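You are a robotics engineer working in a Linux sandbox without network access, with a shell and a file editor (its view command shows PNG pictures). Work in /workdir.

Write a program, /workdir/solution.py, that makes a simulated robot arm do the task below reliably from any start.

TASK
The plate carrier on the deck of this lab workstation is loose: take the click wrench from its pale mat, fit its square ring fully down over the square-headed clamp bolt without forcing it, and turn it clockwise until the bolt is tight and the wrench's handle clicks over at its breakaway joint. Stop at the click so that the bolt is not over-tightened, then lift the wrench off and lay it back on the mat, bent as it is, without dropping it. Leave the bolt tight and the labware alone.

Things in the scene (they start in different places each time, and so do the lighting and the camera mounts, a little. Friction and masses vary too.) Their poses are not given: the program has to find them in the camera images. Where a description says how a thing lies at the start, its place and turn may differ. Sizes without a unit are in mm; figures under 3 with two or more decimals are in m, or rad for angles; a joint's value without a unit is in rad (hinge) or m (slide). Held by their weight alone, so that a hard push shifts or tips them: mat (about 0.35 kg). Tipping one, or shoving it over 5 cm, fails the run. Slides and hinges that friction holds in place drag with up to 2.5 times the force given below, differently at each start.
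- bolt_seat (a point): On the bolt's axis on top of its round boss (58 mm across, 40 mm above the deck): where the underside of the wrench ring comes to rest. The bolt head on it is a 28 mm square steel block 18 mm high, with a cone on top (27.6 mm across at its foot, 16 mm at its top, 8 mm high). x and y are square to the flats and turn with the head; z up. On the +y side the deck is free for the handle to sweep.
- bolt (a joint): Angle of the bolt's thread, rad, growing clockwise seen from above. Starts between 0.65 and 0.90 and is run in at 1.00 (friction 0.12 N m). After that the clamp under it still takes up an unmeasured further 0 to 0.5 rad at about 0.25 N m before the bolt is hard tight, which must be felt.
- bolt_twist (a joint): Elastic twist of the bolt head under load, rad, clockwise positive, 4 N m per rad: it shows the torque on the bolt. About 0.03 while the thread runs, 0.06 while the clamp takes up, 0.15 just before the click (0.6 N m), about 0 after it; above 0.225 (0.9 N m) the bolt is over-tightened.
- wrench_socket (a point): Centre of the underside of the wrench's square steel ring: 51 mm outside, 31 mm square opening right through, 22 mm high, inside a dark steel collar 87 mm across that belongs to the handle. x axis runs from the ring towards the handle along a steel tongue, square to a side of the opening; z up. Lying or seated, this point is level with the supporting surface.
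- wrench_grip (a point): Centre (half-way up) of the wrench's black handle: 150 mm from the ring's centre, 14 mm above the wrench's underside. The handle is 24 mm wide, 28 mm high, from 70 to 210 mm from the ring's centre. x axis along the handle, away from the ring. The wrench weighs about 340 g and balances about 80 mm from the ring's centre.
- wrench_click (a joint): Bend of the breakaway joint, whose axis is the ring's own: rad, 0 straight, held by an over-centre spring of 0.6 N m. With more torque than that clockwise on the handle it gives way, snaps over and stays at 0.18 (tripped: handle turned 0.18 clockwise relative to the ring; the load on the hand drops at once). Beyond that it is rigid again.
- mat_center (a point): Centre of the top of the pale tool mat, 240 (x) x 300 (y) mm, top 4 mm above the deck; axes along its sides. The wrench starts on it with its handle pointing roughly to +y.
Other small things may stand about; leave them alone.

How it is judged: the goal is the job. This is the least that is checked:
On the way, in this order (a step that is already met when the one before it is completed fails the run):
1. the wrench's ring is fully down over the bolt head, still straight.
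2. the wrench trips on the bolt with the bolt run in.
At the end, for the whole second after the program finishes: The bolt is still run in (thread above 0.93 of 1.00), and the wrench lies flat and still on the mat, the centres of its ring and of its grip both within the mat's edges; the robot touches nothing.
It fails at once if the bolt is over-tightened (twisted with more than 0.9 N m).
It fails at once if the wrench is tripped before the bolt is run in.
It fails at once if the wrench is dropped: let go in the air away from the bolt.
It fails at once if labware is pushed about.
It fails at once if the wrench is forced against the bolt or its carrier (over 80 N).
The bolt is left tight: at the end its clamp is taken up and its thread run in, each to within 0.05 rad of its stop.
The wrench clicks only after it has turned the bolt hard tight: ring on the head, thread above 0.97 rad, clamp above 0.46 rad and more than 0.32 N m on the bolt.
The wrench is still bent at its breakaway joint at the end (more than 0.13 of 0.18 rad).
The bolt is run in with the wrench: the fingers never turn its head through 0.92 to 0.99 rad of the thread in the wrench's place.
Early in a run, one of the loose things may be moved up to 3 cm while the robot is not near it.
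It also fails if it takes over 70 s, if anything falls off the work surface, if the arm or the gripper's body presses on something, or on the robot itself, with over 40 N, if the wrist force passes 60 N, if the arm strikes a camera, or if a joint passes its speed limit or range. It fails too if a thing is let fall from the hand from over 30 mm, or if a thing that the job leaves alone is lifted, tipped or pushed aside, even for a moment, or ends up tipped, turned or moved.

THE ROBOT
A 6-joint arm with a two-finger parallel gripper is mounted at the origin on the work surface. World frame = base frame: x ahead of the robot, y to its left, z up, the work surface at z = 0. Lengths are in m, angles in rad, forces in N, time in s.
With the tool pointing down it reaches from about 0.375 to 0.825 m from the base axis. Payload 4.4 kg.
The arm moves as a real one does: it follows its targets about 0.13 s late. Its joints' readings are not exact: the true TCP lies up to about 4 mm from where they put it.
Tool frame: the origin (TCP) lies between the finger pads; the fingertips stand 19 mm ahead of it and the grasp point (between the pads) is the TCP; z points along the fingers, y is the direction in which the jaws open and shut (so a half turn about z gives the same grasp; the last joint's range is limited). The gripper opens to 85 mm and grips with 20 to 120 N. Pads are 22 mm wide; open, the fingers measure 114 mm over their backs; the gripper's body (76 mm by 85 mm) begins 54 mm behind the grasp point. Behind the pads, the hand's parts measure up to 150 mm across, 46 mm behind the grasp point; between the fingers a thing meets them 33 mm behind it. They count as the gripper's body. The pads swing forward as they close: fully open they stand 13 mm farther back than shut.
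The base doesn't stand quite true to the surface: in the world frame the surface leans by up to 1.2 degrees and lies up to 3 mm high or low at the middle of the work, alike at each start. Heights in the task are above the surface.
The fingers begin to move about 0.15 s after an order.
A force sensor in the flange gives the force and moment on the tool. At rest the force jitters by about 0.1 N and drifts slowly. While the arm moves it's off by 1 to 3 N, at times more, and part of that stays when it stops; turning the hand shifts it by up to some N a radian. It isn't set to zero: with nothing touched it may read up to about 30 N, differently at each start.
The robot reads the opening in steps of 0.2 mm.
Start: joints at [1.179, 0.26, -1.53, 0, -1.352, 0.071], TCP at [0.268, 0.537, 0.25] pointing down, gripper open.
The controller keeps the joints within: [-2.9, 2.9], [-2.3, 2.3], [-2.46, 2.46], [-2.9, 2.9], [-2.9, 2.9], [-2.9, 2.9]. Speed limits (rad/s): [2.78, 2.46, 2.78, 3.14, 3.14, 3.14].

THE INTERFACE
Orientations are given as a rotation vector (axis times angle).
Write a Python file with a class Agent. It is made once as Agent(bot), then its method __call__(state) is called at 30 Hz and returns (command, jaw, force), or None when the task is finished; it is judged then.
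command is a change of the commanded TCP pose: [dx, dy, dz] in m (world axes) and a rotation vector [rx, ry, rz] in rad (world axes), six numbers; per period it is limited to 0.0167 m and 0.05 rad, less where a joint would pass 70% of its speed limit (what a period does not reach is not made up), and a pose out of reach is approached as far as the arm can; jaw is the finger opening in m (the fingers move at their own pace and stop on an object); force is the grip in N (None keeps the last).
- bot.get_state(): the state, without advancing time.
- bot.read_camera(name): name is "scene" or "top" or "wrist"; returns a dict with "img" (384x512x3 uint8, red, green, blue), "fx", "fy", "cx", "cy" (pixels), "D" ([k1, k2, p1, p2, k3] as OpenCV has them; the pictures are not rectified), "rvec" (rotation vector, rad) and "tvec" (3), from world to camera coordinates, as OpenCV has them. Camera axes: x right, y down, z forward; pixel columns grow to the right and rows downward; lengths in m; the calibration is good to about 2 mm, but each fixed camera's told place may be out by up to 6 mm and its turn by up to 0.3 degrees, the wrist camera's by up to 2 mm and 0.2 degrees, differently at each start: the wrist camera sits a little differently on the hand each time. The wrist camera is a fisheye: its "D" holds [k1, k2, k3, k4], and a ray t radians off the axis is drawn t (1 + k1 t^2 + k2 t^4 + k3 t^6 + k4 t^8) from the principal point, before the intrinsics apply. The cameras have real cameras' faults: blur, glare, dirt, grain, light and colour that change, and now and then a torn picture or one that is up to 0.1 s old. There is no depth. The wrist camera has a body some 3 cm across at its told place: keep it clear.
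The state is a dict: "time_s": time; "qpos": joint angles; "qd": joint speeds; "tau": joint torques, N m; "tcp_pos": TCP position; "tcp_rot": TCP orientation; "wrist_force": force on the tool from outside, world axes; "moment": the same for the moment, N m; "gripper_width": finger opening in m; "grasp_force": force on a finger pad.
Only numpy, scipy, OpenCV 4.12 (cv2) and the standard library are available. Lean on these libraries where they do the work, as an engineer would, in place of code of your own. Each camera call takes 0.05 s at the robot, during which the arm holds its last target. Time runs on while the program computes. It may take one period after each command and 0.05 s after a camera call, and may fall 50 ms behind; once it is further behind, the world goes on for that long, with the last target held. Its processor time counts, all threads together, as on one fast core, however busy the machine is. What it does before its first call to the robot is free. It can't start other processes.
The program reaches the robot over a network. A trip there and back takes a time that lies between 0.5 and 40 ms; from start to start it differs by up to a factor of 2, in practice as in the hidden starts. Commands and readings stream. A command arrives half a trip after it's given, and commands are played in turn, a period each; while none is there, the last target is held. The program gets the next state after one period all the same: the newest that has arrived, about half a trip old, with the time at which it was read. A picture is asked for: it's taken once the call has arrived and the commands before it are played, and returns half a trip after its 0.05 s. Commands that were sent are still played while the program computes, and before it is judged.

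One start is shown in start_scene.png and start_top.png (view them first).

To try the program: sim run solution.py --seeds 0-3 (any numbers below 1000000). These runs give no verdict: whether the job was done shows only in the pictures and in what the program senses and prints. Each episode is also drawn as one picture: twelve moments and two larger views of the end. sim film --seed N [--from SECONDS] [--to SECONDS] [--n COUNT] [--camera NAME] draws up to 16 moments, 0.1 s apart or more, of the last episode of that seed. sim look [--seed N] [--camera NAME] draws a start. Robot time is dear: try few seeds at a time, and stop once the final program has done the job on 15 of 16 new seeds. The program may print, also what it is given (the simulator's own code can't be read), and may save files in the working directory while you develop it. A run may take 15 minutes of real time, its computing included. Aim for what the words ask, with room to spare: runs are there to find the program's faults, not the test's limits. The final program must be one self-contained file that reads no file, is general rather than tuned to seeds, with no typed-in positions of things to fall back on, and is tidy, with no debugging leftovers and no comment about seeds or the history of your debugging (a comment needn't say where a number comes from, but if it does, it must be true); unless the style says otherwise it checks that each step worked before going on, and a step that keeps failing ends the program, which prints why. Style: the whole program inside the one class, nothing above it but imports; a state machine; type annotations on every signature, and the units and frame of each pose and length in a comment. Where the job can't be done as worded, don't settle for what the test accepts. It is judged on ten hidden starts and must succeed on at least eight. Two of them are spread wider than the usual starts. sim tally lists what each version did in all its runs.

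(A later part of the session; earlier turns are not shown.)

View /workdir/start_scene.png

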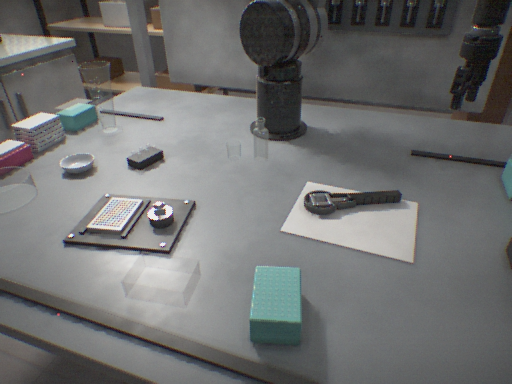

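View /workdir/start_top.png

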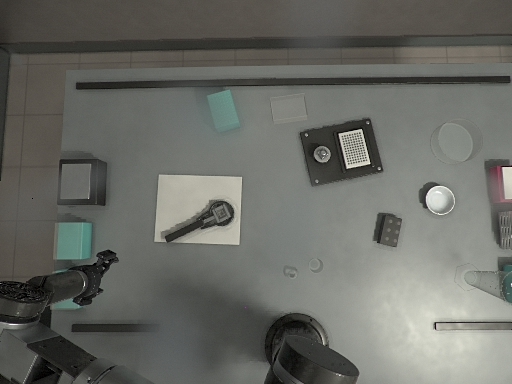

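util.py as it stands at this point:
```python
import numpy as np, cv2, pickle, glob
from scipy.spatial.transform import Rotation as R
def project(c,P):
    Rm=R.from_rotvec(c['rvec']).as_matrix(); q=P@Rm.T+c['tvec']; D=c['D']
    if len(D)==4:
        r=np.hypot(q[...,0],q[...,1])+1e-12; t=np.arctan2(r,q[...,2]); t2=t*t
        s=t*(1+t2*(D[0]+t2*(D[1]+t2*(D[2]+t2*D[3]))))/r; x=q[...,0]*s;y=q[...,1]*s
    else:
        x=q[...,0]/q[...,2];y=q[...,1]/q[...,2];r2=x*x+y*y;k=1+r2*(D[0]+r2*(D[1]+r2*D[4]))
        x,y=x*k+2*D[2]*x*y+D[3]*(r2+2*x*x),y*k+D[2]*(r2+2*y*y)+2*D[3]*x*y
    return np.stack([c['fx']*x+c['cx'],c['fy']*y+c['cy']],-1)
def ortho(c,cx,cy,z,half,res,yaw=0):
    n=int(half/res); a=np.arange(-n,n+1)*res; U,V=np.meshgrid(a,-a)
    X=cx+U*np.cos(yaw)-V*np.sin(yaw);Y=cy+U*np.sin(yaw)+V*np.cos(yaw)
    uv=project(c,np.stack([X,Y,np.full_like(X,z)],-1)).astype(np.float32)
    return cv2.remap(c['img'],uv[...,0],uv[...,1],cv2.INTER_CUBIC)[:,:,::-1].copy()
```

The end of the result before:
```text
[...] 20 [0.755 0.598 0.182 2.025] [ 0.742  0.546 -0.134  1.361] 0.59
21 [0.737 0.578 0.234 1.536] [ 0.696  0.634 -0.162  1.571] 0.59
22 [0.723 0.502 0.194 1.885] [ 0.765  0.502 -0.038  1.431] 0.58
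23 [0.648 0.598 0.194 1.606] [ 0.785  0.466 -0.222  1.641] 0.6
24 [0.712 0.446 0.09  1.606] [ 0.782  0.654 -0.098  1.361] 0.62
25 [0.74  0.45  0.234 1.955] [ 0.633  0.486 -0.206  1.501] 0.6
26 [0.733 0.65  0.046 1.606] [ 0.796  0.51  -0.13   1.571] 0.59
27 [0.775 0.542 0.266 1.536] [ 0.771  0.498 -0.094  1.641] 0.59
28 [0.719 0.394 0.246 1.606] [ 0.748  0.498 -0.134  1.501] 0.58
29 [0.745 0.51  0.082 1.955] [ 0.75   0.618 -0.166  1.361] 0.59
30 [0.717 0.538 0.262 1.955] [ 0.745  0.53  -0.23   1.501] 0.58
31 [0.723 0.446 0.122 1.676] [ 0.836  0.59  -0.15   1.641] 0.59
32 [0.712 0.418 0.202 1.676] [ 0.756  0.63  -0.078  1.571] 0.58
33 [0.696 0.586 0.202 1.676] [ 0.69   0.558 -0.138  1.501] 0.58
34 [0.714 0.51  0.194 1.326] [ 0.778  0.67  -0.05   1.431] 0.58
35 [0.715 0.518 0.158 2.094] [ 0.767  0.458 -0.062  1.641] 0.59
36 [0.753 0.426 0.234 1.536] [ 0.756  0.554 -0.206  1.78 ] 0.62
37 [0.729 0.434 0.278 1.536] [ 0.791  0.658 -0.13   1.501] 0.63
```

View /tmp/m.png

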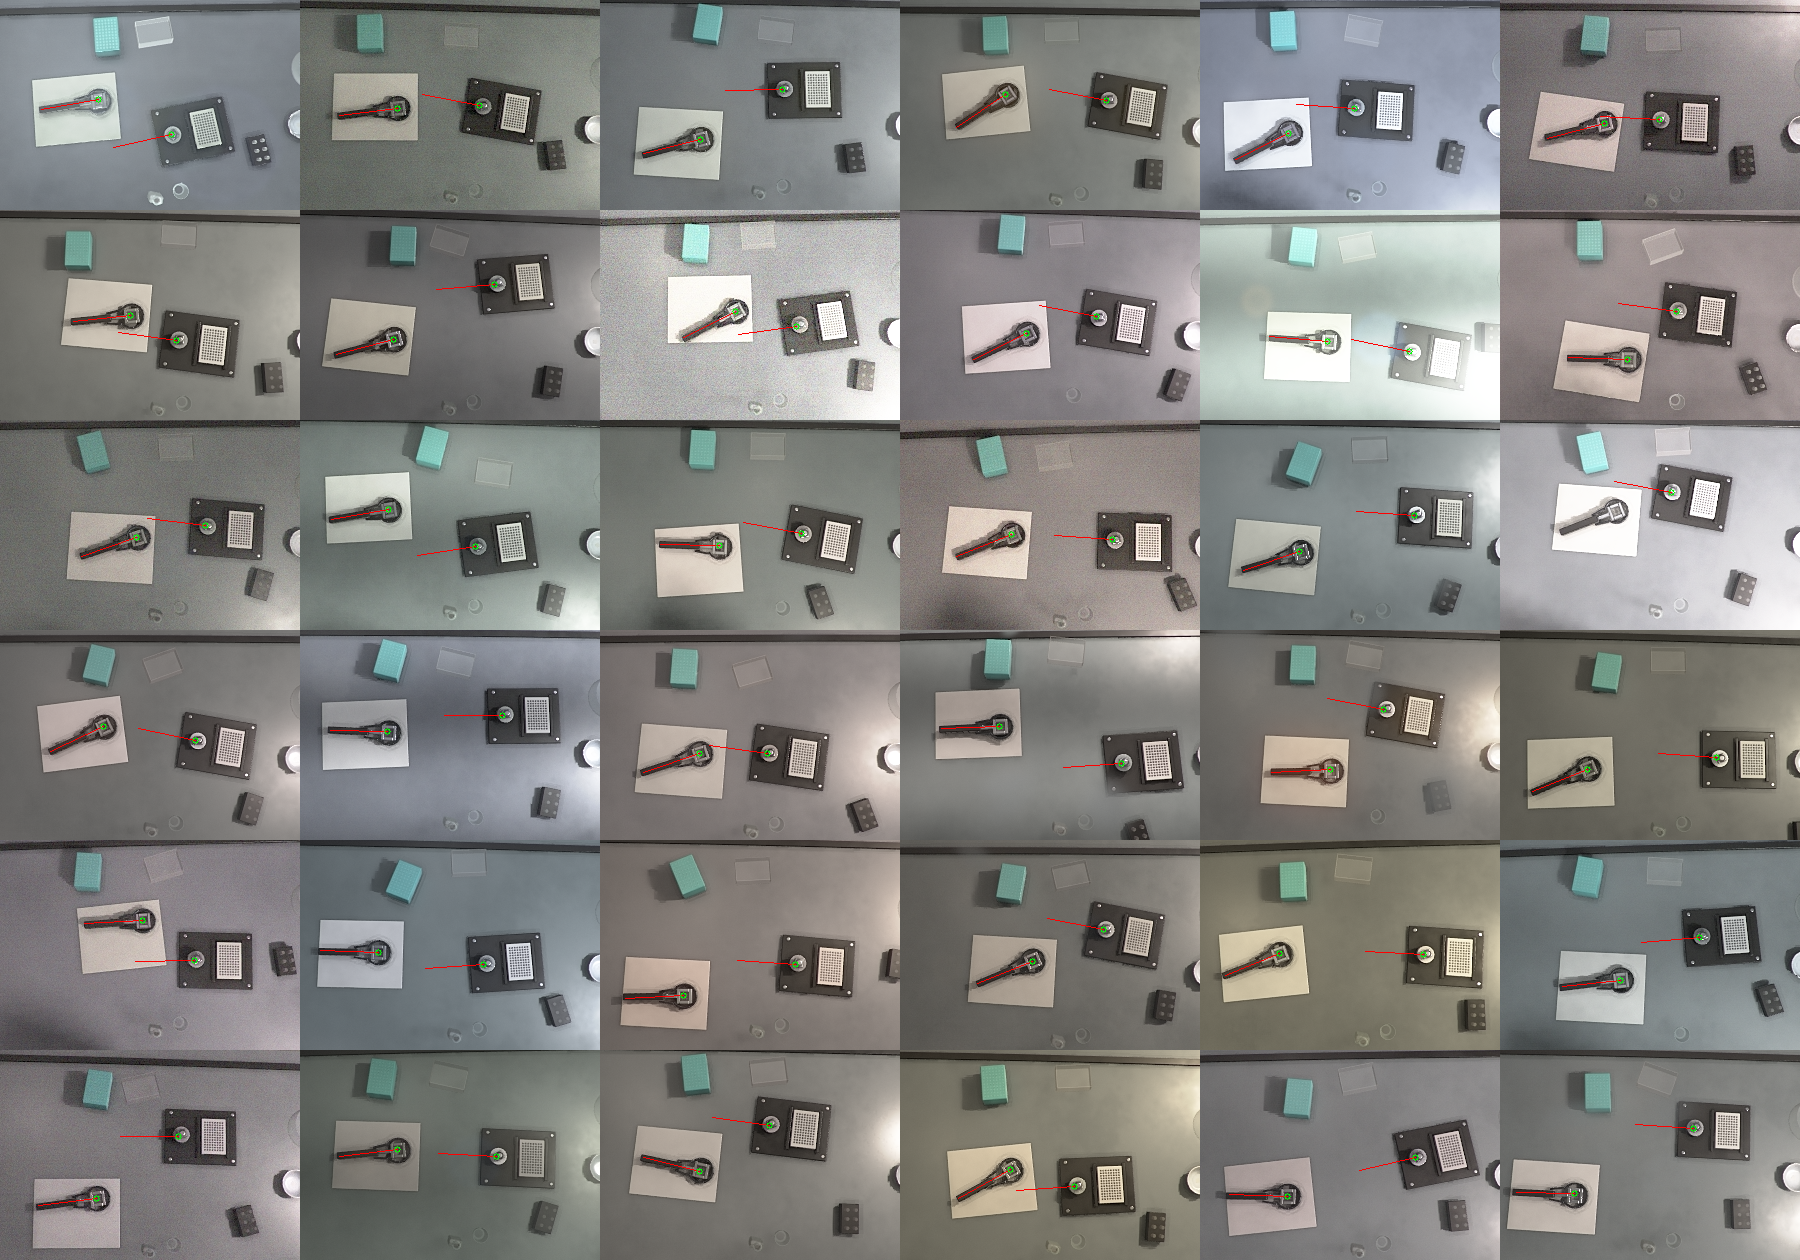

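```bash
cd /workdir; cat > probe1.py <<'E'
import pickle, numpy as np, time, cv2
from scipy.spatial.transform import Rotation as R
E
sed -n '3,$p' util.py >> probe1.py; sed -n '2,/^if __name__/p' coarse.py | sed '$d' | sed 's/_,v,_,l=cv2/s[:60]=0;s[:,:55]=0;s[:,-35:]=0;_,v,_,l=cv2/' >> probe1.py; cat >> probe1.py <<'E'
def down(y): return R.from_euler('z',y)*R.from_euler('x',np.pi)
class Agent:
    def __init__(s,bot):
        s.bot=bot; s.g=None; s.jaw=.085; s.f=60; s.log=[]; s.shots=[]
    def __call__(s,st):
        s.st=st
        if s.g is None:
            s.p=np.array(st['tcp_pos']); s.r=R.from_rotvec(st['tcp_rot']); s.g=s.run()
        s.log.append(dict(st,cp=s.p.copy(),cr=s.r.as_rotvec()))
        try: return next(s.g),s.jaw,s.f
        except StopIteration:
            pickle.dump((s.log,s.shots),open(f'data/p1_{time.time():.3f}.pkl','wb')); return None
    def to(s,p,r):
        c=np.r_[p-s.p,(r*s.r.inv()).as_rotvec()]; s.p=np.array(p); s.r=r; return c
    def wait(s,n):
        for _ in range(n): yield np.zeros(6)
    def move(s,p,y,v=.3,w=1.,settle=10):
        p=np.array(p);p0,r0=s.p.copy(),s.r; rv=(down(y)*r0.inv()).as_rotvec()
        n=int(30*max(np.linalg.norm(p-p0)/v*1.5,np.linalg.norm(rv)/w*1.5,.4))
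        for i in range(1,n+1):
            t=i/n;t=t*t*(3-2*t); yield s.to(p0+t*(p-p0),R.from_rotvec(rv*t)*r0)
        yield from s.wait(settle)
    def shot(s,tag):
        for k in range(2):
            c=s.bot.read_camera('wrist'); s.shots.append((tag,c,s.bot.get_state()))
        print(tag,round(s.st['time_s'],1),(s.st['tcp_pos']-s.p).round(4),s.st['qpos'].round(2),s.st['wrist_force'].round(2),s.st['moment'].round(3),s.st['gripper_width'])
    def run(s):
        c=s.bot.read_camera('top'); s.shots.append(('top',c,s.st))
        w=search(c,.02,wrench_t,np.radians(np.arange(60,140,3)));b=search(c,.035,carrier_t,np.radians(np.arange(66,120,6)))
        print(w,b); B=np.array(b[1:3]); s.shots.append(('det',(w,b),None))
        u=lambda a:np.array([np.cos(a),np.sin(a)])
        a=np.radians(110)
        yield from s.move([*(B+.07*u(a)),.2],a-np.pi); s.shot('b_hi')
        yield from s.move([*(B+.07*u(a)),.075],a-np.pi); s.shot('b0')
        yield from s.move([*(B+.115*u(a)),.075],a-np.pi); s.shot('b1')
        yield from s.move([*(B+.115*u(a)),.2],a-np.pi,settle=0)
        W=np.array(w[1:3]);a=w[3]
        yield from s.move([*(W+.12*u(a)),.16],a-np.pi); s.shot('w_hi')
        yield from s.move([*(W+.12*u(a)),.07],a-np.pi); s.shot('w0')
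        yield from s.move([*(W+.12*u(a)),.032],a-np.pi,v=.1); s.shot('w1')
E
sim run probe1.py --seeds 0-1; ls pics | tail -5
```

```text
seed 0: ran (12.27 s, 0.49 s of it while the program computed)
  peaks (forces smoothed over 0.04 s; joint_speed as a share of its limit): {'wrist_N': 1.87, 'joint_speed': 0.23}
  printed:
    (0.7036846280097961, 0.514, 0.14600000000000002, np.float64(1.9896753472735358)) (0.7501028180122375, 0.5980000000000001, -0.15400000000000003, np.float64(1.361356816555577))
    b_hi 4.3 [0.0005 0.0008 0.    ] [-0.08  0.25 -1.65  0.   -1.25  1.14] [  7.75  -2.06 -17.66] [-0.077 -0.072 -0.034] 0.085
    b0 5.4 [0.0011 0.0004 0.0006] [-0.08  0.39 -1.73 -0.   -1.02  1.14] [  7.86  -1.79 -17.62] [-0.075 -0.103 -0.03 ] 0.085
    b1 6.3 [-0.0002  0.0018  0.0032] [-0.    0.33 -1.8  -0.   -1.    1.22] [  8.05  -2.23 -17.37] [-0.08  -0.102 -0.021] 0.085
    w_hi 8.9 [-0.0006 -0.0003 -0.0001] [ 0.58  0.16 -1.83 -0.   -1.15  1.74] [  8.3   -2.13 -17.41] [-0.096 -0.109 -0.037] 0.085
    w0 9.8 [ 0.0013  0.001  -0.0003] [ 0.58  0.29 -1.88 -0.   -0.97  1.74] [  8.52  -1.69 -17.4 ] [-0.092 -0.13  -0.03 ] 0.085
    w1 10.8 [-0.0017 -0.0009 -0.0026] [ 0.58  0.35 -1.9  -0.   -0.9   1.74] [  8.21  -2.01 -17.25] [-0.088 -0.118 -0.03 ] 0.085
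seed 1: ran (12.18 s, 0.51 s of it while the program computed)
  peaks (forces smoothed over 0.04 s; joint_speed as a share of its limit): {'wrist_N': 1.94, 'joint_speed': 0.27}
  printed:
    (0.6944668292999268, 0.5780000000000001, 0.21400000000000002, np.float64(1.6755160819145565)) (0.8321579694747925, 0.45400000000000007, -0.03799999999999999, np.float64(1.7802358370342162))
    b_hi 4.4 [-0.0005  0.0007 -0.0002] [ 0.17 -0.15 -2.06  0.   -1.23  1.39] [-5.97 -5.21 -4.46] [ 0.052  0.036 -0.097] 0.085
    b0 5.4 [0.0025 0.0008 0.0017] [ 0.17  0.03 -2.16 -0.   -0.95  1.39] [-5.92 -5.71 -4.79] [ 0.038  0.036 -0.1  ] 0.085
    b1 6.3 [0.0001 0.0003 0.0013] [ 0.27 -0.   -2.19 -0.   -0.95  1.49] [-6.15 -5.63 -4.92] [ 0.058  0.037 -0.118] 0.085
    w_hi 8.8 [-0.0003 -0.0003 -0.0015] [ 0.6   0.48 -1.44 -0.   -1.23  2.07] [-5.52 -4.84 -4.32] [ 0.054  0.023 -0.076] 0.085
    w0 9.7 [ 0.0001  0.     -0.0004] [ 0.6   0.57 -1.49 -0.   -1.08  2.07] [-5.55 -4.35 -4.11] [ 0.047  0.016 -0.079] 0.085
    w1 10.8 [-0.0017 -0.0012 -0.0037] [ 0.6   0.63 -1.51 -0.   -1.01  2.07] [-5.73 -4.36 -4.68] [ 0.055  0.016 -0.08 ] 0.085
seed 0 drawn, picture: /workdir/pics/film_3_0.png
seed 1 drawn, picture: /workdir/pics/film_3_1.png
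2 run
look_5.png
look_6.png
look_7.png
look_8.png
look_9.png
```

```bash
cd /workdir; python3 -c "
from util import *
rows=[];O=[]
for f in sorted(glob.glob('data/p1*')):
    log,sh=pickle.load(open(f,'rb'));S={t:c for t,c,_ in sh}
    w,b=S['det']
    rows+= [np.hstack([S[t]['img'][:,:,::-1] for t in ts]) for ts in (['b_hi','b0','b1'],['w_hi','w0','w1'])]
    O.append(np.hstack([ortho(S[t],b[1],b[2],.058,.05,.0002) for t in ['b_hi','b0','b1']]))
    O.append(np.hstack([ortho(S[t],w[1]+.04*np.cos(w[3]),w[2]+.04*np.sin(w[3]),.026,.1,.0004,w[3]) for t in ['w_hi','w0','w1']]))
cv2.imwrite('/tmp/m.png',np.vstack(rows));cv2.imwrite('/tmp/o.png',np.vstack(O))
import sys
L=log
for l in L[120:330:3]: print(round(l['time_s'],2),(l['cp']*1000).round(1),((l['tcp_pos']-l['cp'])*1000).round(1),(R.from_rotvec(l['tcp_rot'])*R.from_rotvec(l['cr']).inv()).as_rotvec().round(4),l['wrist_force'].round(1),l['moment'].round(2))
"
```

View /tmp/m.png

View /tmp/o.png

```text
4.69 [430.1  27.8 167.6] [ 5.2  1.2 31.4] [ 0.0011 -0.0141  0.0005] [-5.8 -6.1 -3.6] [ 0.04  0.05 -0.11]
4.79 [430.1  27.8 137.5] [11.6  2.3 49.9] [ 0.0038 -0.0306  0.0006] [-5.8 -5.6 -2.3] [ 0.04  0.02 -0.1 ]
4.89 [430.1  27.8 107.4] [12.1  2.4 52.7] [ 0.004  -0.0311  0.0007] [-5.5 -5.6 -4.1] [ 0.04  0.05 -0.12]
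4.99 [430.1  27.8  84.3] [ 9.2  1.9 42.4] [ 0.0025 -0.0221  0.0007] [-6.3 -5.9 -3.9] [ 0.04  0.06 -0.09]
5.09 [430.1  27.8  75. ] [ 5.7  1.3 22.1] [ 0.0006 -0.0104  0.0008] [-6.1 -5.3 -4.9] [ 0.04  0.05 -0.1 ]
5.19 [430.1  27.8  75. ] [2.  0.7 3.7] [-0.0015  0.0022  0.0008] [-5.8 -5.7 -4.9] [ 0.04  0.05 -0.09]
5.29 [430.1  27.8  75. ] [ 0.9  0.5 -0.9] [-0.002   0.0053  0.0002] [-6.  -5.4 -4.4] [ 0.05  0.03 -0.1 ]
5.39 [430.1  27.8  75. ] [2.1 0.8 0.9] [-0.001  -0.0006  0.0002] [-6.1 -5.6 -4.8] [ 0.05  0.04 -0.1 ]
5.62 [428.9  30.9  75. ] [ 3.7 -2.3  3.6] [ 0.0001 -0.0073  0.0002] [-6.2 -5.3 -4.8] [ 0.05  0.05 -0.11]
5.72 [424.3  43.7  75. ] [  7.  -14.7   2.8] [-0.0002 -0.0054 -0.0059] [-5.7 -6.4 -4.7] [-0.01  0.02 -0.1 ]
5.82 [418.7  59.1  75. ] [  8.1 -22.3   0.6] [-0.0011 -0.0002 -0.0113] [-5.8 -6.3 -5. ] [-0.01  0.02 -0.1 ]
5.92 [415.   69.2  75. ] [  5.1 -17.5  -0.9] [-0.0019  0.0033 -0.0076] [-6.4 -5.2 -5. ] [ 0.06  0.04 -0.11]
6.02 [414.7  70.1  75. ] [ 0.7 -5.3 -0.4] [-0.0017  0.0022 -0.001 ] [-6.  -4.4 -4.9] [ 0.12  0.07 -0.1 ]
6.12 [414.7  70.1  75. ] [-0.   0.   1.1] [-0.0008 -0.0012  0.0026] [-5.7 -5.  -4.4] [ 0.09  0.03 -0.11]
6.22 [414.7  70.1  75. ] [0.1 0.3 1.3] [-0.0006 -0.0018  0.0008] [-6.1 -5.6 -4.7] [ 0.04  0.04 -0.11]
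6.44 [414.7  70.1  76.1] [0.1 0.3 0.2] [-0.0006 -0.0018  0.0002] [-6.1 -5.6 -4.8] [ 0.05  0.04 -0.11]
6.54 [414.7  70.1  90.8] [  0.1   0.3 -14.5] [-0.0006 -0.0018  0.0002] [-6.4 -5.6 -4.9] [ 0.05  0.05 -0.11]
6.64 [414.7  70.1 117. ] [ -5.3  -1.2 -37.3] [-0.0047  0.0126  0.0002] [-6.2 -5.7 -6. ] [ 0.04  0.06 -0.09]
6.74 [414.7  70.1 147.9] [ -9.6  -2.4 -51. ] [-0.0081  0.025   0.0001] [-6.2 -6.5 -5.4] [ 0.04  0.05 -0.09]
6.84 [414.7  70.1 176.4] [ -7.1  -1.7 -48.8] [-0.0065  0.019   0.0001] [-6.  -4.8 -6.7] [ 0.06  0.03 -0.1 ]
6.94 [414.7  70.1 195.7] [ -2.6  -0.5 -33.7] [-0.0026  0.0046 -0.    ] [-6.4 -4.8 -3.7] [ 0.05  0.03 -0.1 ]
7.04 [414.9  70.4 199.9] [  0.8   0.1 -11. ] [ 0.001  -0.0084  0.0003] [-5.4 -5.1 -3.6] [ 0.06  0.04 -0.1 ]
7.14 [418.   75.9 199.1] [-0.5 -4.9  1.9] [ 0.0024 -0.0137  0.004 ] [-6.  -5.2 -3.3] [ 0.06  0.04 -0.11]
7.24 [424.5  87.2 197.4] [ -6.5 -14.1   3.7] [ 0.0011 -0.0089  0.006 ] [-6.2 -6.5 -4.8] [-0.    0.06 -0.11]
7.34 [433.7 103.3 195. ] [-13.2 -21.6   3. ] [-0.0014  0.0002  0.0115] [-6.7 -6.3 -4.3] [ 0.    0.06 -0.1 ]
7.44 [445.1 123.3 191.9] [-18.6 -27.4   2.7] [-0.0043  0.0093  0.018 ] [-6.8 -5.7 -3.8] [ 0.02  0.07 -0.1 ]
7.54 [458.3 146.2 188.4] [-21.  -31.5   2.4] [-0.0052  0.0109  0.023 ] [-6.8 -5.9 -4.1] [ 0.03  0.04 -0.09]
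7.64 [472.6 171.2 184.6] [-23.  -34.7   2.4] [-0.0061  0.0121  0.0265] [-6.8 -5.9 -4. ] [ 0.03  0.04 -0.09]
7.74 [487.5 197.3 180.7] [-24.2 -36.6   2.3] [-0.0069  0.0127  0.0289] [-6.4 -6.4 -2.8] [ 0.04  0.03 -0.1 ]
7.84 [502.6 223.6 176.7] [-24.6 -37.3   1.9] [-0.0077  0.0134  0.03  ] [-6.6 -4.2 -3.6] [ 0.06  0.03 -0.1 ]
7.94 [517.2 249.  172.8] [-24.3 -36.7   1.2] [-0.0087  0.0142  0.0299] [-5.2 -5.4 -3.1] [ 0.05  0.01 -0.09]
8.04 [530.8 272.8 169.2] [-22.6 -34.5   0.1] [-0.0087  0.0133  0.0287] [-6.6 -4.7 -4.9] [ 0.05  0.02 -0.09]
8.14 [542.8 293.8 166. ] [-19.2 -30.4  -1.2] [-0.0071  0.0097  0.0262] [-5.6 -4.5 -3.9] [ 0.06  0.01 -0.08]
8.24 [552.9 311.3 163.3] [-15.9 -25.4  -2.7] [-0.0063  0.008   0.0225] [-6.1 -4.2 -4.8] [ 0.07  0.01 -0.09]
8.34 [560.3 324.3 161.4] [-12.4 -19.7  -4.2] [-0.0068  0.0083  0.0176] [-5.6 -5.  -4.7] [ 0.08 -0.   -0.09]
8.44 [564.6 331.8 160.2] [ -8.2 -12.5  -6.1] [-0.0072  0.0085  0.0117] [-5.6 -4.1 -4.7] [ 0.09 -0.   -0.08]
8.54 [565.5 333.3 160. ] [-3.6 -4.6 -7.9] [-0.0075  0.0089  0.0051] [-5.5 -3.7 -5. ] [ 0.1  -0.02 -0.08]
8.64 [565.5 333.3 160. ] [-1.4 -1.1 -7.5] [-0.0072  0.0083  0.0017] [-5.9 -4.3 -4.7] [ 0.08  0.01 -0.08]
8.74 [565.5 333.3 160. ] [-1.1 -0.8 -5.3] [-0.006   0.0065  0.0003] [-5.6 -4.7 -5.2] [ 0.05  0.01 -0.07]
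8.84 [565.5 333.3 160. ] [-0.3 -0.3 -1.5] [-0.0029  0.002  -0.    ] [-5.5 -4.8 -4.3] [ 0.05  0.02 -0.08]
9.07 [565.5 333.3 147.8] [ 0.5  0.2 14.3] [ 0.     -0.0023 -0.0001] [-5.7 -4.3 -5. ] [ 0.06  0.01 -0.08]
9.17 [565.5 333.3 120.2] [ 2.6  1.7 40.7] [ 0.0039 -0.0081 -0.    ] [-6.3 -4.9 -3. ] [ 0.03  0.05 -0.08]
9.27 [565.5 333.3  90.3] [ 7.2  4.9 55.3] [ 0.0126 -0.0207  0.    ] [-5.3 -3.8 -2.9] [ 0.07 -0.   -0.08]
9.37 [565.5 333.3  71.5] [ 6.   4.  43.8] [ 0.0098 -0.0165  0.    ] [-5.5 -5.  -4.2] [ 0.05  0.02 -0.08]
9.47 [565.5 333.3  70. ] [ 1.7  1.1 15.3] [ 0.0008 -0.0034  0.0001] [-5.9 -3.9 -6. ] [ 0.04  0.03 -0.08]
9.57 [565.5 333.3  70. ] [-1.3 -1.  -0.3] [-0.0058  0.0064  0.0001] [-5.6 -4.4 -5.4] [ 0.03  0.04 -0.07]
9.67 [565.5 333.3  70. ] [-0.6 -0.5 -1.6] [-0.0045  0.0046  0.0001] [-5.5 -4.5 -4.7] [ 0.04  0.03 -0.08]
9.89 [565.5 333.3  69.6] [1.6 1.  3.1] [ 0.0005 -0.0029  0.0001] [-5.6 -4.6 -4.7] [ 0.07  0.03 -0.08]
9.99 [565.5 333.3  64.7] [1.8 1.1 8.2] [ 0.0012 -0.0039  0.0001] [-6.2 -4.6 -5. ] [ 0.05  0.03 -0.08]
10.09 [565.5 333.3  56. ] [ 2.3  1.5 15.6] [ 0.0033 -0.007  -0.0004] [-5.4 -4.4 -4.1] [ 0.05  0.03 -0.08]
10.19 [565.5 333.3  46. ] [ 3.1  2.1 20.4] [ 0.0054 -0.01   -0.0005] [-5.3 -3.8 -3.1] [ 0.05  0.01 -0.08]
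10.29 [565.5 333.3  37.3] [ 2.4  1.6 17.7] [ 0.0037 -0.0075 -0.0004] [-4.4 -4.8 -3.6] [ 0.05  0.02 -0.08]
10.39 [565.5 333.3  32.4] [0.3 0.2 8.7] [-0.0009 -0.0007 -0.0004] [-5.3 -4.5 -4.6] [ 0.04  0.02 -0.07]
10.49 [565.5 333.3  32. ] [-1.8 -1.2 -1.5] [-0.0052  0.0056 -0.0004] [-5.2 -4.5 -5. ] [ 0.04  0.02 -0.08]
10.59 [565.5 333.3  32. ] [-2.3 -1.6 -4.4] [-0.0061  0.007  -0.0004] [-5.6 -4.4 -4.5] [ 0.04  0.02 -0.08]
10.69 [565.5 333.3  32. ] [-2.  -1.4 -4.3] [-0.0057  0.0063 -0.0004] [-5.5 -4.5 -4.5] [ 0.05  0.02 -0.07]
```

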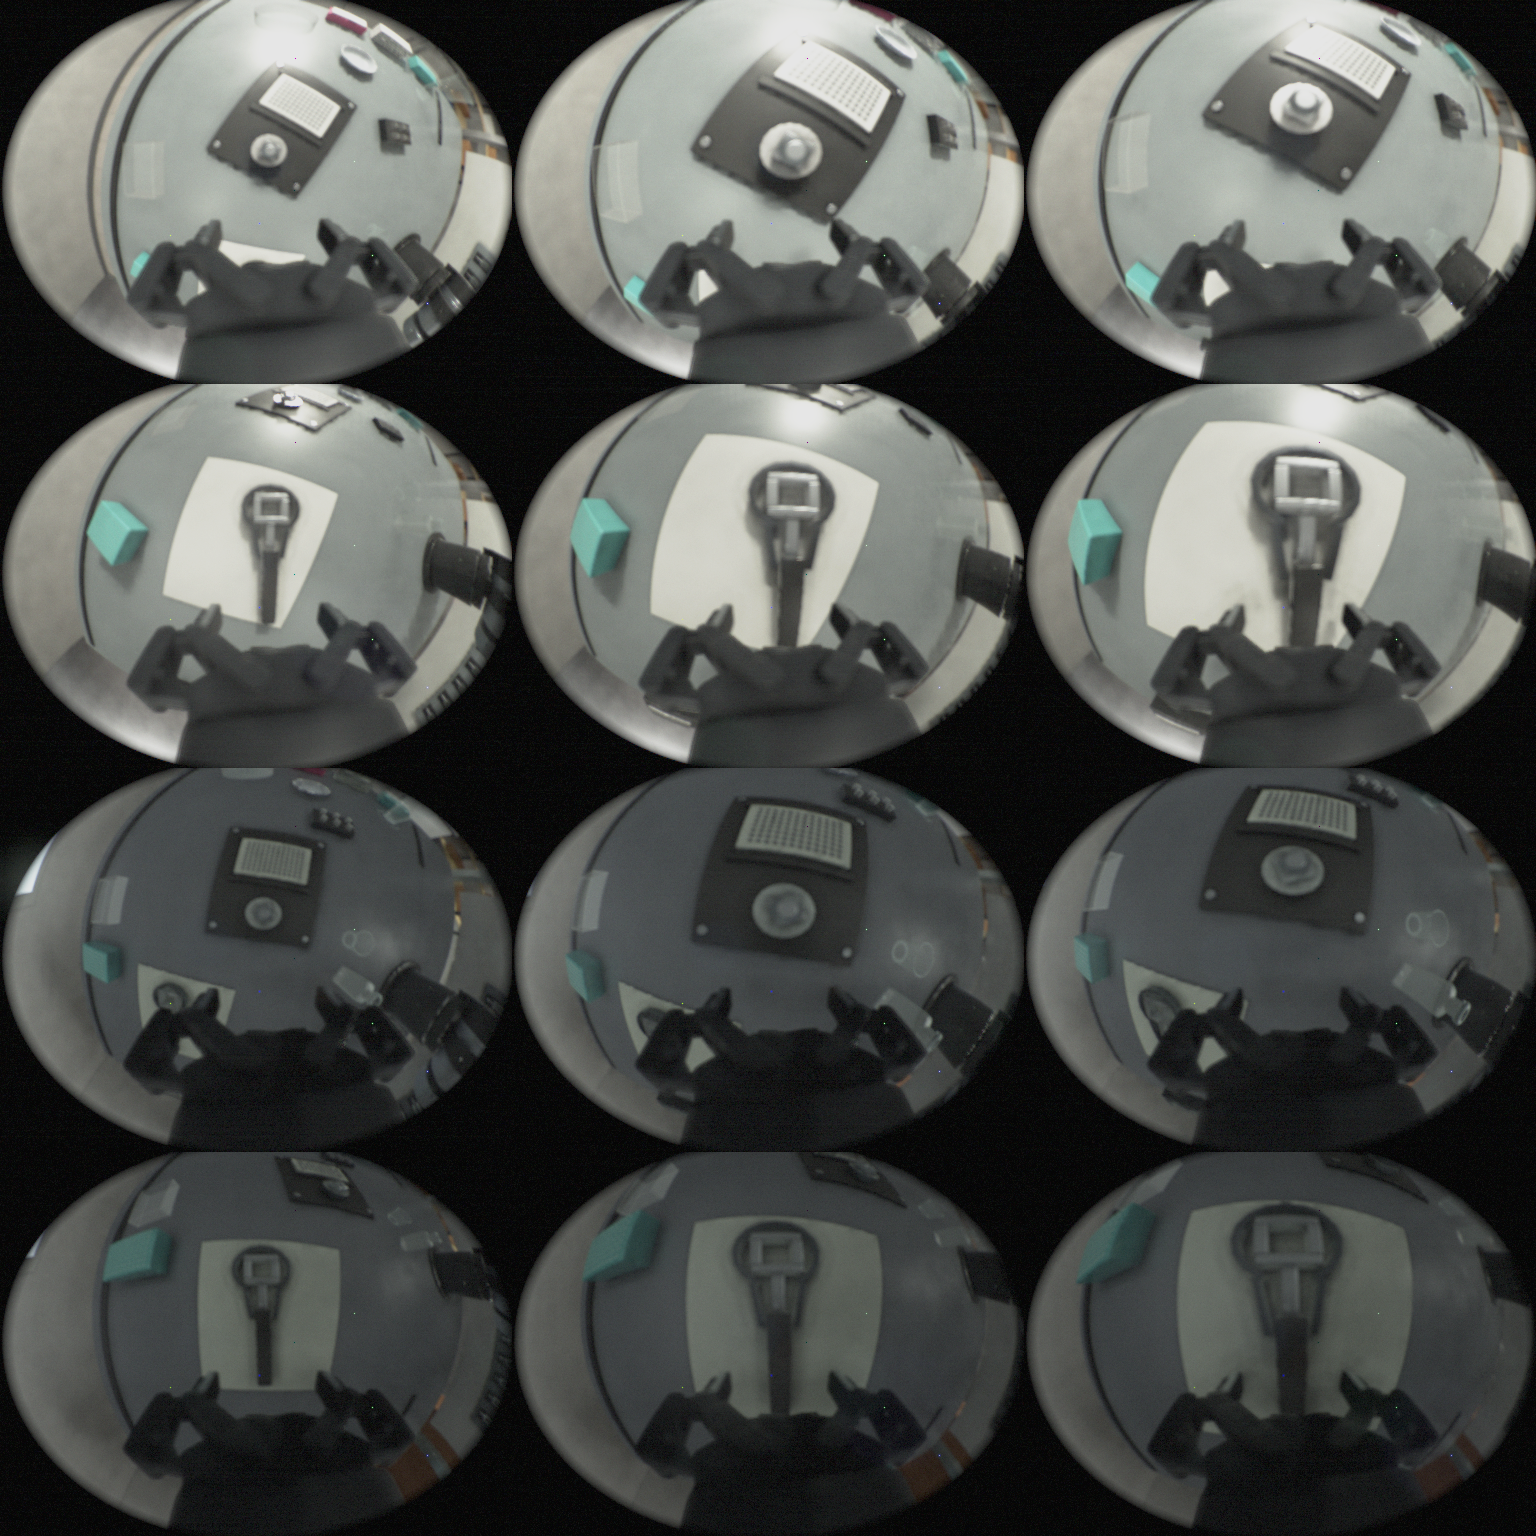

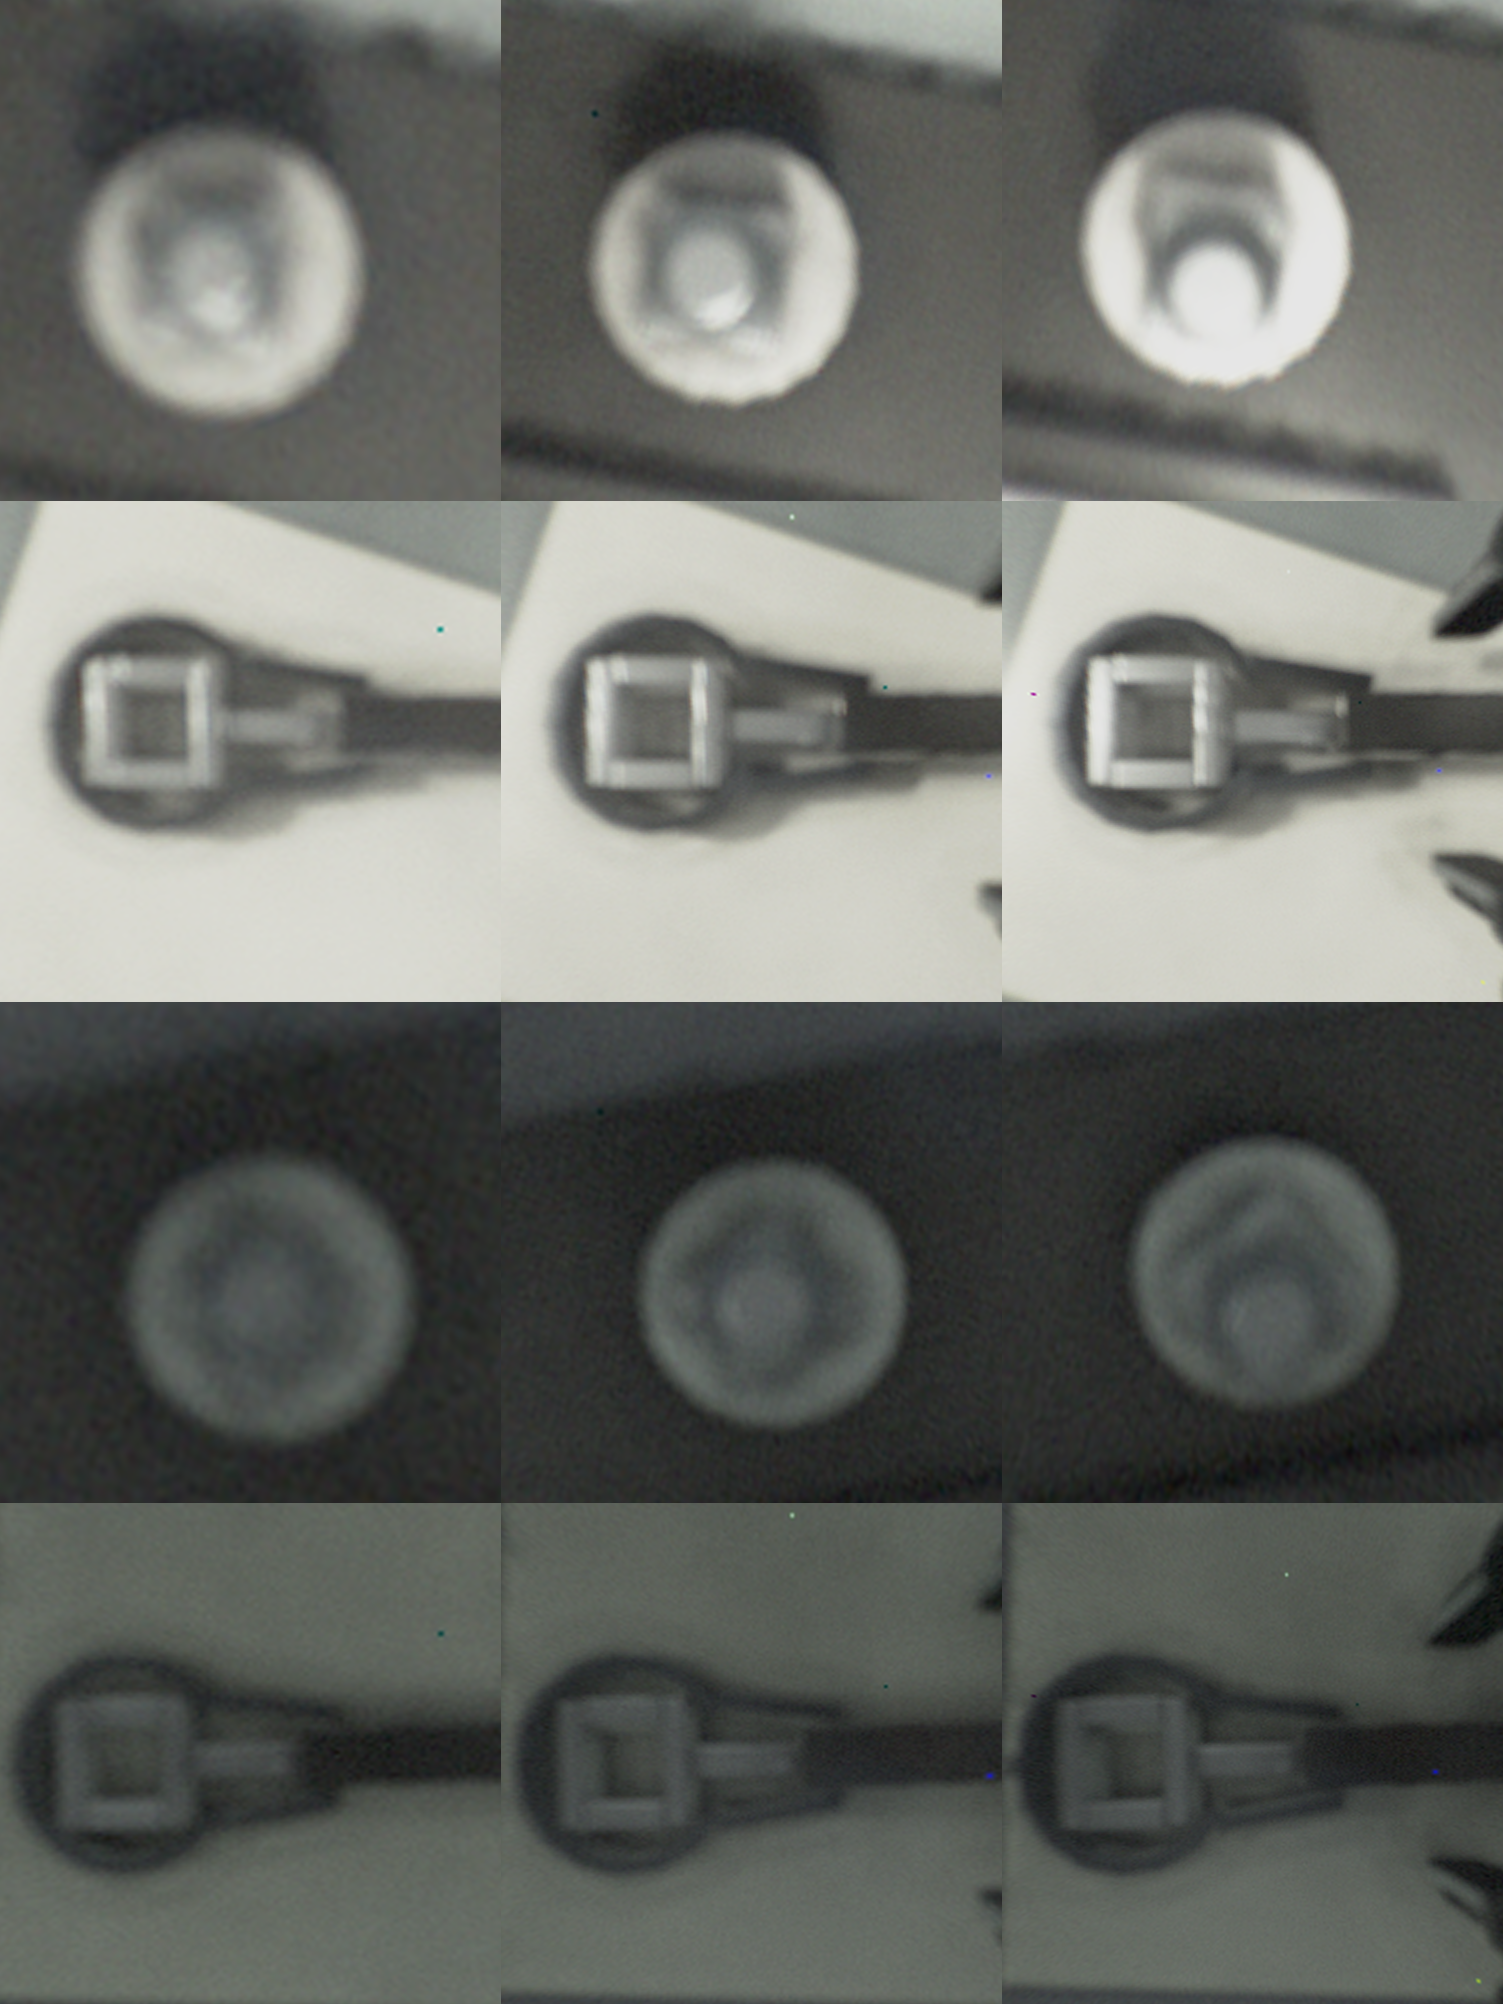

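```bash
cd /workdir; python3 - <<'E'
s=open('probe1.py').read()
s=s[:s.index("        a=np.radians(110)")]
s=s.replace("def down(y): return R.from_euler('z',y)*R.from_euler('x',np.pi)","def down(y,t=0): return R.from_euler('z',y)*R.from_euler('y',t)*R.from_euler('x',np.pi)")
s=s.replace("v=.3,w=1.,settle=10)","v=.3,w=1.,settle=10,t=0)").replace("down(y)*r0","down(y,t)*r0").replace("data/p1_","data/p2_").replace("for k in range(2)","for k in range(3)")
s+='''        a=np.radians(100); t=np.radians(30); off=down(a-np.pi,t).apply([.070,-.011,-.124]); print(off)
        yield from s.move(np.r_[B,.25]-off,a-np.pi,t=t,v=.4); s.shot('b_hi')
        for k,(dx,dy) in enumerate([(0,0),(0,.04),(.05,0),(0,-.05),(-.05,0)]):
            yield from s.move(np.r_[B+[dx,dy],.135]-off,a-np.pi,t=t,v=.15); s.shot(f'b{k}')
        yield from s.move(s.p+[0,0,.08],a-np.pi,t=t,settle=0)
        W=np.array(w[1:3]);a=w[3]
        yield from s.move([*(W+.11*u(a)),.13],a-np.pi); s.shot('w_hi')
        c=s.shots[-1][1]; res=.002
        g=np.log(cv2.cvtColor(ortho(c,W[0],W[1],.028,.22,res)[::-1].copy(),cv2.COLOR_BGR2GRAY).astype(np.float32)+10)
        n=80;ax=np.arange(-n,n+1)*res;U,V=np.meshgrid(ax,ax);out=[]
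        for y in a+np.radians(np.arange(-14,15,1)):
            X,Y=U*np.cos(y)+V*np.sin(y),-U*np.sin(y)+V*np.cos(y);tt,m=wrench_t(X,Y); m&=(X<.15)&(np.hypot(X,Y)>.036)&~box(X,Y,0,.09,-.03,.03)
            sc=cv2.matchTemplate(g,tt.astype(np.float32),cv2.TM_CCOEFF_NORMED,mask=m.astype(np.float32));_,v,_,l=cv2.minMaxLoc(sc)
            out.append((v,W[0]+(l[0]+n-110)*res,W[1]+(l[1]+n-110)*res,y))
        w=max(out);print(w);W=np.array(w[1:3]);a=w[3]; s.shots.append(('det2',w,None))
        yield from s.move([*(W+.11*u(a)),.07],a-np.pi,v=.1); s.shot('w0')
        yield from s.move([*(W+.11*u(a)),.032],a-np.pi,v=.05,settle=20); s.shot('w1')
        s.jaw=0;s.f=100
        yield from s.wait(45); s.shot('w2')
        yield from s.move(s.p+[0,0,.025],a-np.pi,v=.05,settle=30); s.shot('w3')
        yield from s.move(s.p-[0,0,.025],a-np.pi,v=.03,settle=10); s.shot('w4')
        s.jaw=.06
        yield from s.wait(20)
'''
open('probe2.py','w').write(s)
E
sim run probe2.py --seeds 0-3
```

```text
seed 0: ran (24.37 s, 0.68 s of it while the program computed)
  peaks (forces smoothed over 0.04 s; joint_speed as a share of its limit): {'wrist_N': 57.28, 'joint_speed': 0.35}
  printed:
    (0.7036846280097961, 0.514, 0.14600000000000002, np.float64(1.9896753472735358)) (0.7501028180122375, 0.5980000000000001, -0.15400000000000003, np.float64(1.361356816555577))
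    [ 0.03212593 -0.11884875  0.07238715]
    b_hi 4.6 [-0.0003  0.0006  0.    ] [-0.27  0.43 -1.5   0.47 -1.47  1.01] [  6.79  -1.41 -20.52] [-0.701 -0.116 -0.123] 0.085
    b0 6.3 [-0.0004  0.0003 -0.0006] [-0.28  0.59 -1.54  0.49 -1.3   0.92] [  6.83  -1.4  -20.5 ] [-0.708 -0.136 -0.131] 0.085
    b1 7.2 [0.0001 0.0017 0.0026] [-0.21  0.55 -1.58  0.51 -1.26  0.96] [  6.81  -1.47 -20.64] [-0.71  -0.126 -0.119] 0.085
    b2 8.4 [ 0.0006  0.0003 -0.0015] [-0.26  0.69 -1.38  0.49 -1.34  0.96] [  6.5   -1.53 -20.47] [-0.707 -0.114 -0.114] 0.085
    b3 9.6 [ 0.0005 -0.0006  0.0022] [-0.35  0.62 -1.48  0.46 -1.34  0.87] [  7.07  -1.32 -20.45] [-0.707 -0.123 -0.124] 0.085
    b4 10.9 [-0.0012  0.      0.0009] [-0.3   0.48 -1.69  0.48 -1.27  0.88] [  6.78  -1.71 -20.32] [-0.703 -0.128 -0.122] 0.085
    w_hi 13.2 [-0.0027  0.0005 -0.0017] [ 0.57  0.2  -1.86 -0.   -1.09  1.72] [  8.3   -1.77 -17.33] [-0.084 -0.123 -0.028] 0.085
    (0.900490403175354, np.float64(0.502), np.float64(0.14600000000000002), np.float64(1.9722220547535925))
    w0 14.8 [-0.0002  0.0001 -0.0001] [ 0.58  0.26 -1.91 -0.   -0.97  1.75] [  8.56  -1.86 -17.27] [-0.09  -0.116 -0.028] 0.085
    w1 16.8 [ 0.0002 -0.      0.0003] [ 0.58  0.32 -1.93 -0.   -0.89  1.75] [  8.25  -1.81 -16.7 ] [-0.083 -0.109 -0.027] 0.085
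    w2 18.5 [0.0003 0.     0.0006] [ 0.58  0.32 -1.93 -0.   -0.89  1.75] [ 0.16 -4.57 39.58] [-0.54   1.354  0.07 ] 0.0221
    w3 20.4 [-0.0003  0.0001  0.0001] [ 0.58  0.28 -1.92 -0.   -0.94  1.75] [  8.43  -2.22 -21.05] [ 0.029 -0.065 -0.029] 0.02193
    w4 22.2 [0.0001 0.0004 0.0007] [ 0.58  0.32 -1.92 -0.   -0.89  1.75] [ 4.42 -2.39  2.84] [-0.219  0.53  -0.046] 0.02193
seed 1: ran (24.41 s, 0.68 s of it while the program computed)
  peaks (forces smoothed over 0.04 s; joint_speed as a share of its limit): {'wrist_N': 42.02, 'joint_speed': 0.33}
  printed:
    (0.6944668292999268, 0.5780000000000001, 0.21400000000000002, np.float64(1.6755160819145565)) (0.8321579694747925, 0.45400000000000007, -0.03799999999999999, np.float64(1.7802358370342162))
    [ 0.03212593 -0.11884875  0.07238715]
    b_hi 4.7 [-0.0006  0.0006  0.0001] [-0.12  0.01 -1.99  0.51 -1.34  1.11] [-5.41 -6.93 -3.7 ] [-0.366  0.003 -0.053] 0.085
    b0 6.3 [-0.0006  0.0003 -0.0006] [-0.12  0.22 -2.03  0.56 -1.13  0.97] [-5.43 -6.62 -3.51] [-0.366  0.003 -0.057] 0.085
    b1 7.2 [-0.0002  0.0016  0.0013] [-0.03  0.2  -2.05  0.58 -1.09  1.03] [-5.37 -7.3  -4.03] [-0.369  0.009 -0.046] 0.085
    b2 8.4 [ 0.0005 -0.0001 -0.0005] [-0.11  0.33 -1.9   0.55 -1.14  1.  ] [-5.67 -6.64 -3.54] [-0.366  0.012 -0.048] 0.085
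    b3 9.6 [ 0.0008 -0.0005  0.002 ] [-0.23  0.24 -2.    0.52 -1.17  0.89] [-4.94 -6.46 -3.84] [-0.358  0.002 -0.042] 0.085
    b4 10.8 [-0.0008  0.0005  0.0008] [-0.14  0.1  -2.17  0.56 -1.12  0.95] [-5.12 -6.66 -3.82] [-0.371 -0.008 -0.041] 0.085
    w_hi 13.3 [-0.0006  0.0007 -0.0012] [ 0.59  0.49 -1.48  0.   -1.17  2.05] [-5.31 -4.11 -4.64] [ 0.055  0.018 -0.077] 0.085
    (0.864687442779541, np.float64(0.5820000000000001), np.float64(0.20600000000000002), np.float64(1.7104226669544431))
    w0 14.9 [-0.0001  0.0001 -0.    ] [ 0.57  0.55 -1.52 -0.   -1.07  2.01] [-5.53 -4.41 -4.27] [ 0.044  0.016 -0.08 ] 0.085
    w1 16.9 [ 0.0002 -0.0001  0.0004] [ 0.57  0.6  -1.53 -0.   -1.01  2.01] [-5.82 -4.57 -4.1 ] [ 0.048  0.023 -0.085] 0.085
    w2 18.6 [ 0.0005 -0.      0.0006] [ 0.57  0.6  -1.53 -0.   -1.01  2.01] [-11.72   0.3   37.31] [ 0.935  1.023 -0.162] 0.0221
    w3 20.5 [ 0.0002 -0.0003  0.0003] [ 0.57  0.57 -1.53 -0.   -1.05  2.01] [-5.44 -4.59 -8.19] [ 0.195  0.04  -0.085] 0.02193
    w4 22.2 [0.0001 0.0003 0.0007] [ 0.57  0.6  -1.53 -0.   -1.01  2.01] [-8.61 -5.16  8.19] [-0.067  0.396 -0.108] 0.02193
seed 2: ran (24.27 s, 0.7 s of it while the program computed)
  peaks (forces smoothed over 0.04 s; joint_speed as a share of its limit): {'wrist_N': 44.13, 'joint_speed': 0.36}
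  printed:
    (0.7324077486991882, 0.558, 0.20600000000000002, np.float64(1.7278759594743862)) (0.7762775421142578, 0.5700000000000001, -0.09000000000000001, np.float64(1.361356816555577))
    [ 0.03212593 -0.11884875  0.07238715]
    b_hi 4.7 [-0.      0.0005  0.0003] [-0.18  0.32 -1.64  0.49 -1.4   1.07] [ -3.41  -3.19 -14.7 ] [-0.227 -0.291  0.023] 0.085
    b0 6.3 [-0.0004  0.0004 -0.0006] [-0.18  0.49 -1.68  0.52 -1.22  0.97] [ -3.36  -3.87 -14.68] [-0.226 -0.29   0.032] 0.085
    b1 7.2 [0.     0.0017 0.002 ] [-0.11  0.47 -1.7   0.54 -1.19  1.02] [ -3.75  -4.23 -14.92] [-0.213 -0.3    0.034] 0.085
    b2 8.4 [ 0.0003  0.0001 -0.0014] [-0.17  0.6  -1.52  0.52 -1.26  1.01] [ -3.64  -3.69 -14.88] [-0.233 -0.3    0.033] 0.085
    b3 9.6 [ 0.0007 -0.0005  0.0023] [-0.27  0.51 -1.64  0.49 -1.27  0.91] [ -3.39  -3.71 -14.8 ] [-0.225 -0.299  0.029] 0.085
    b4 10.8 [-0.0008  0.0002  0.0012] [-0.2   0.38 -1.82  0.52 -1.2   0.93] [ -3.15  -4.16 -14.95] [-0.214 -0.296  0.036] 0.085
    w_hi 13.2 [-0.0014  0.0009 -0.0017] [ 0.6   0.43 -1.57 -0.   -1.15  2.01] [ -3.6   -3.54 -14.62] [ 0.042 -0.255  0.052] 0.085
    (0.8718969225883484, np.float64(0.546), np.float64(0.20600000000000002), np.float64(1.7278759594743862))
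    w0 14.8 [-0.0001  0.0001  0.0001] [ 0.61  0.48 -1.63 -0.   -1.04  2.02] [ -3.46  -3.37 -14.39] [ 0.042 -0.243  0.05 ] 0.085
    w1 16.8 [ 0.0002 -0.0001  0.0003] [ 0.61  0.53 -1.64 -0.   -0.97  2.02] [ -3.49  -3.36 -14.63] [ 0.044 -0.243  0.046] 0.085
    w2 18.4 [0.0005 0.     0.0006] [ 0.61  0.53 -1.64 -0.   -0.97  2.02] [-5.09 -2.67 29.63] [ 0.212 -0.069 -0.034] 0.0221
    w3 20.4 [-0.0002  0.0001  0.0003] [ 0.61  0.49 -1.64 -0.   -1.01  2.02] [ -3.73  -3.44 -18.12] [ 0.16  -0.236  0.052] 0.02193
    w4 22.1 [-0.      0.0005  0.0007] [ 0.61  0.53 -1.64 -0.   -0.97  2.02] [-2.07 -6.79 -3.59] [-0.561 -0.686  0.006] 0.02193
seed 3: ran (24.39 s, 0.71 s of it while the program computed)
  peaks (forces smoothed over 0.04 s; joint_speed as a share of its limit): {'wrist_N': 56.53, 'joint_speed': 0.36}
  printed:
    (0.7459065318107605, 0.42600000000000005, 0.21800000000000003, np.float64(1.8849555921538759)) (0.7956478595733643, 0.6060000000000001, -0.066, np.float64(1.5707963267948966))
    [ 0.03212593 -0.11884875  0.07238715]
    b_hi 4.7 [-0.0007  0.0006  0.0002] [-0.13  0.4  -1.54  0.5  -1.4   1.12] [ 3.41 -2.02 -0.2 ] [-0.363 -0.106  0.003] 0.085
    b0 6.3 [-0.0004  0.0003 -0.0006] [-0.14  0.55 -1.58  0.53 -1.23  1.02] [ 3.73 -2.27  0.05] [-0.367 -0.107 -0.   ] 0.085
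    b1 7.3 [-0.      0.0018  0.0018] [-0.07  0.53 -1.6   0.55 -1.2   1.07] [ 3.81 -2.74 -0.54] [-0.374 -0.114  0.005] 0.085
    b2 8.4 [ 0.      0.0002 -0.0016] [-0.13  0.66 -1.42  0.52 -1.27  1.06] [ 3.66 -2.64 -0.54] [-0.369 -0.111  0.002] 0.085
    b3 9.6 [ 0.0005 -0.0004  0.0027] [-0.22  0.57 -1.55  0.5  -1.27  0.97] [ 3.78 -1.95 -0.41] [-0.366 -0.11   0.005] 0.085
    b4 10.9 [-0.0005  0.      0.0013] [-0.15  0.44 -1.74  0.53 -1.2   0.99] [ 3.91 -2.59 -0.64] [-0.37  -0.105  0.001] 0.085
    w_hi 13.3 [-0.002   0.0002 -0.0018] [ 0.78  0.14 -1.92 -0.   -1.08  2.03] [ 3.49 -3.13  0.08] [-0.034 -0.045  0.028] 0.085
    (0.886218249797821, np.float64(0.42000000000000004), np.float64(0.21800000000000003), np.float64(1.8500490071139892))
    w0 14.9 [-0.      0.0001  0.    ] [ 0.78  0.23 -1.96 -0.   -0.96  2.07] [ 3.59 -2.6   0.25] [-0.039 -0.054  0.027] 0.085
    w1 16.9 [0.0002 0.     0.0004] [ 0.78  0.29 -1.97 -0.   -0.88  2.07] [ 3.74 -2.54  0.41] [-0.031 -0.05   0.03 ] 0.085
    w2 18.6 [0.0004 0.0001 0.0006] [ 0.78  0.29 -1.97 -0.   -0.88  2.07] [-2.46 -8.22 56.22] [-1.058  1.064 -0.037] 0.0221
    w3 20.5 [-0.0003  0.      0.0001] [ 0.78  0.25 -1.96 -0.   -0.93  2.07] [ 3.57 -2.39 -3.47] [ 0.097 -0.013  0.024] 0.02193
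    w4 22.2 [0.     0.0003 0.0007] [ 0.78  0.29 -1.97 -0.   -0.88  2.07] [ 0.25 -3.8  20.06] [-0.267  0.492  0.006] 0.02193
seed 0 drawn, picture: /workdir/pics/film_7_0.png
seed 1 drawn, picture: /workdir/pics/film_7_1.png
seed 2 drawn, picture: /workdir/pics/film_7_2.png
seed 3 drawn, picture: /workdir/pics/film_7_3.png
4 run
```

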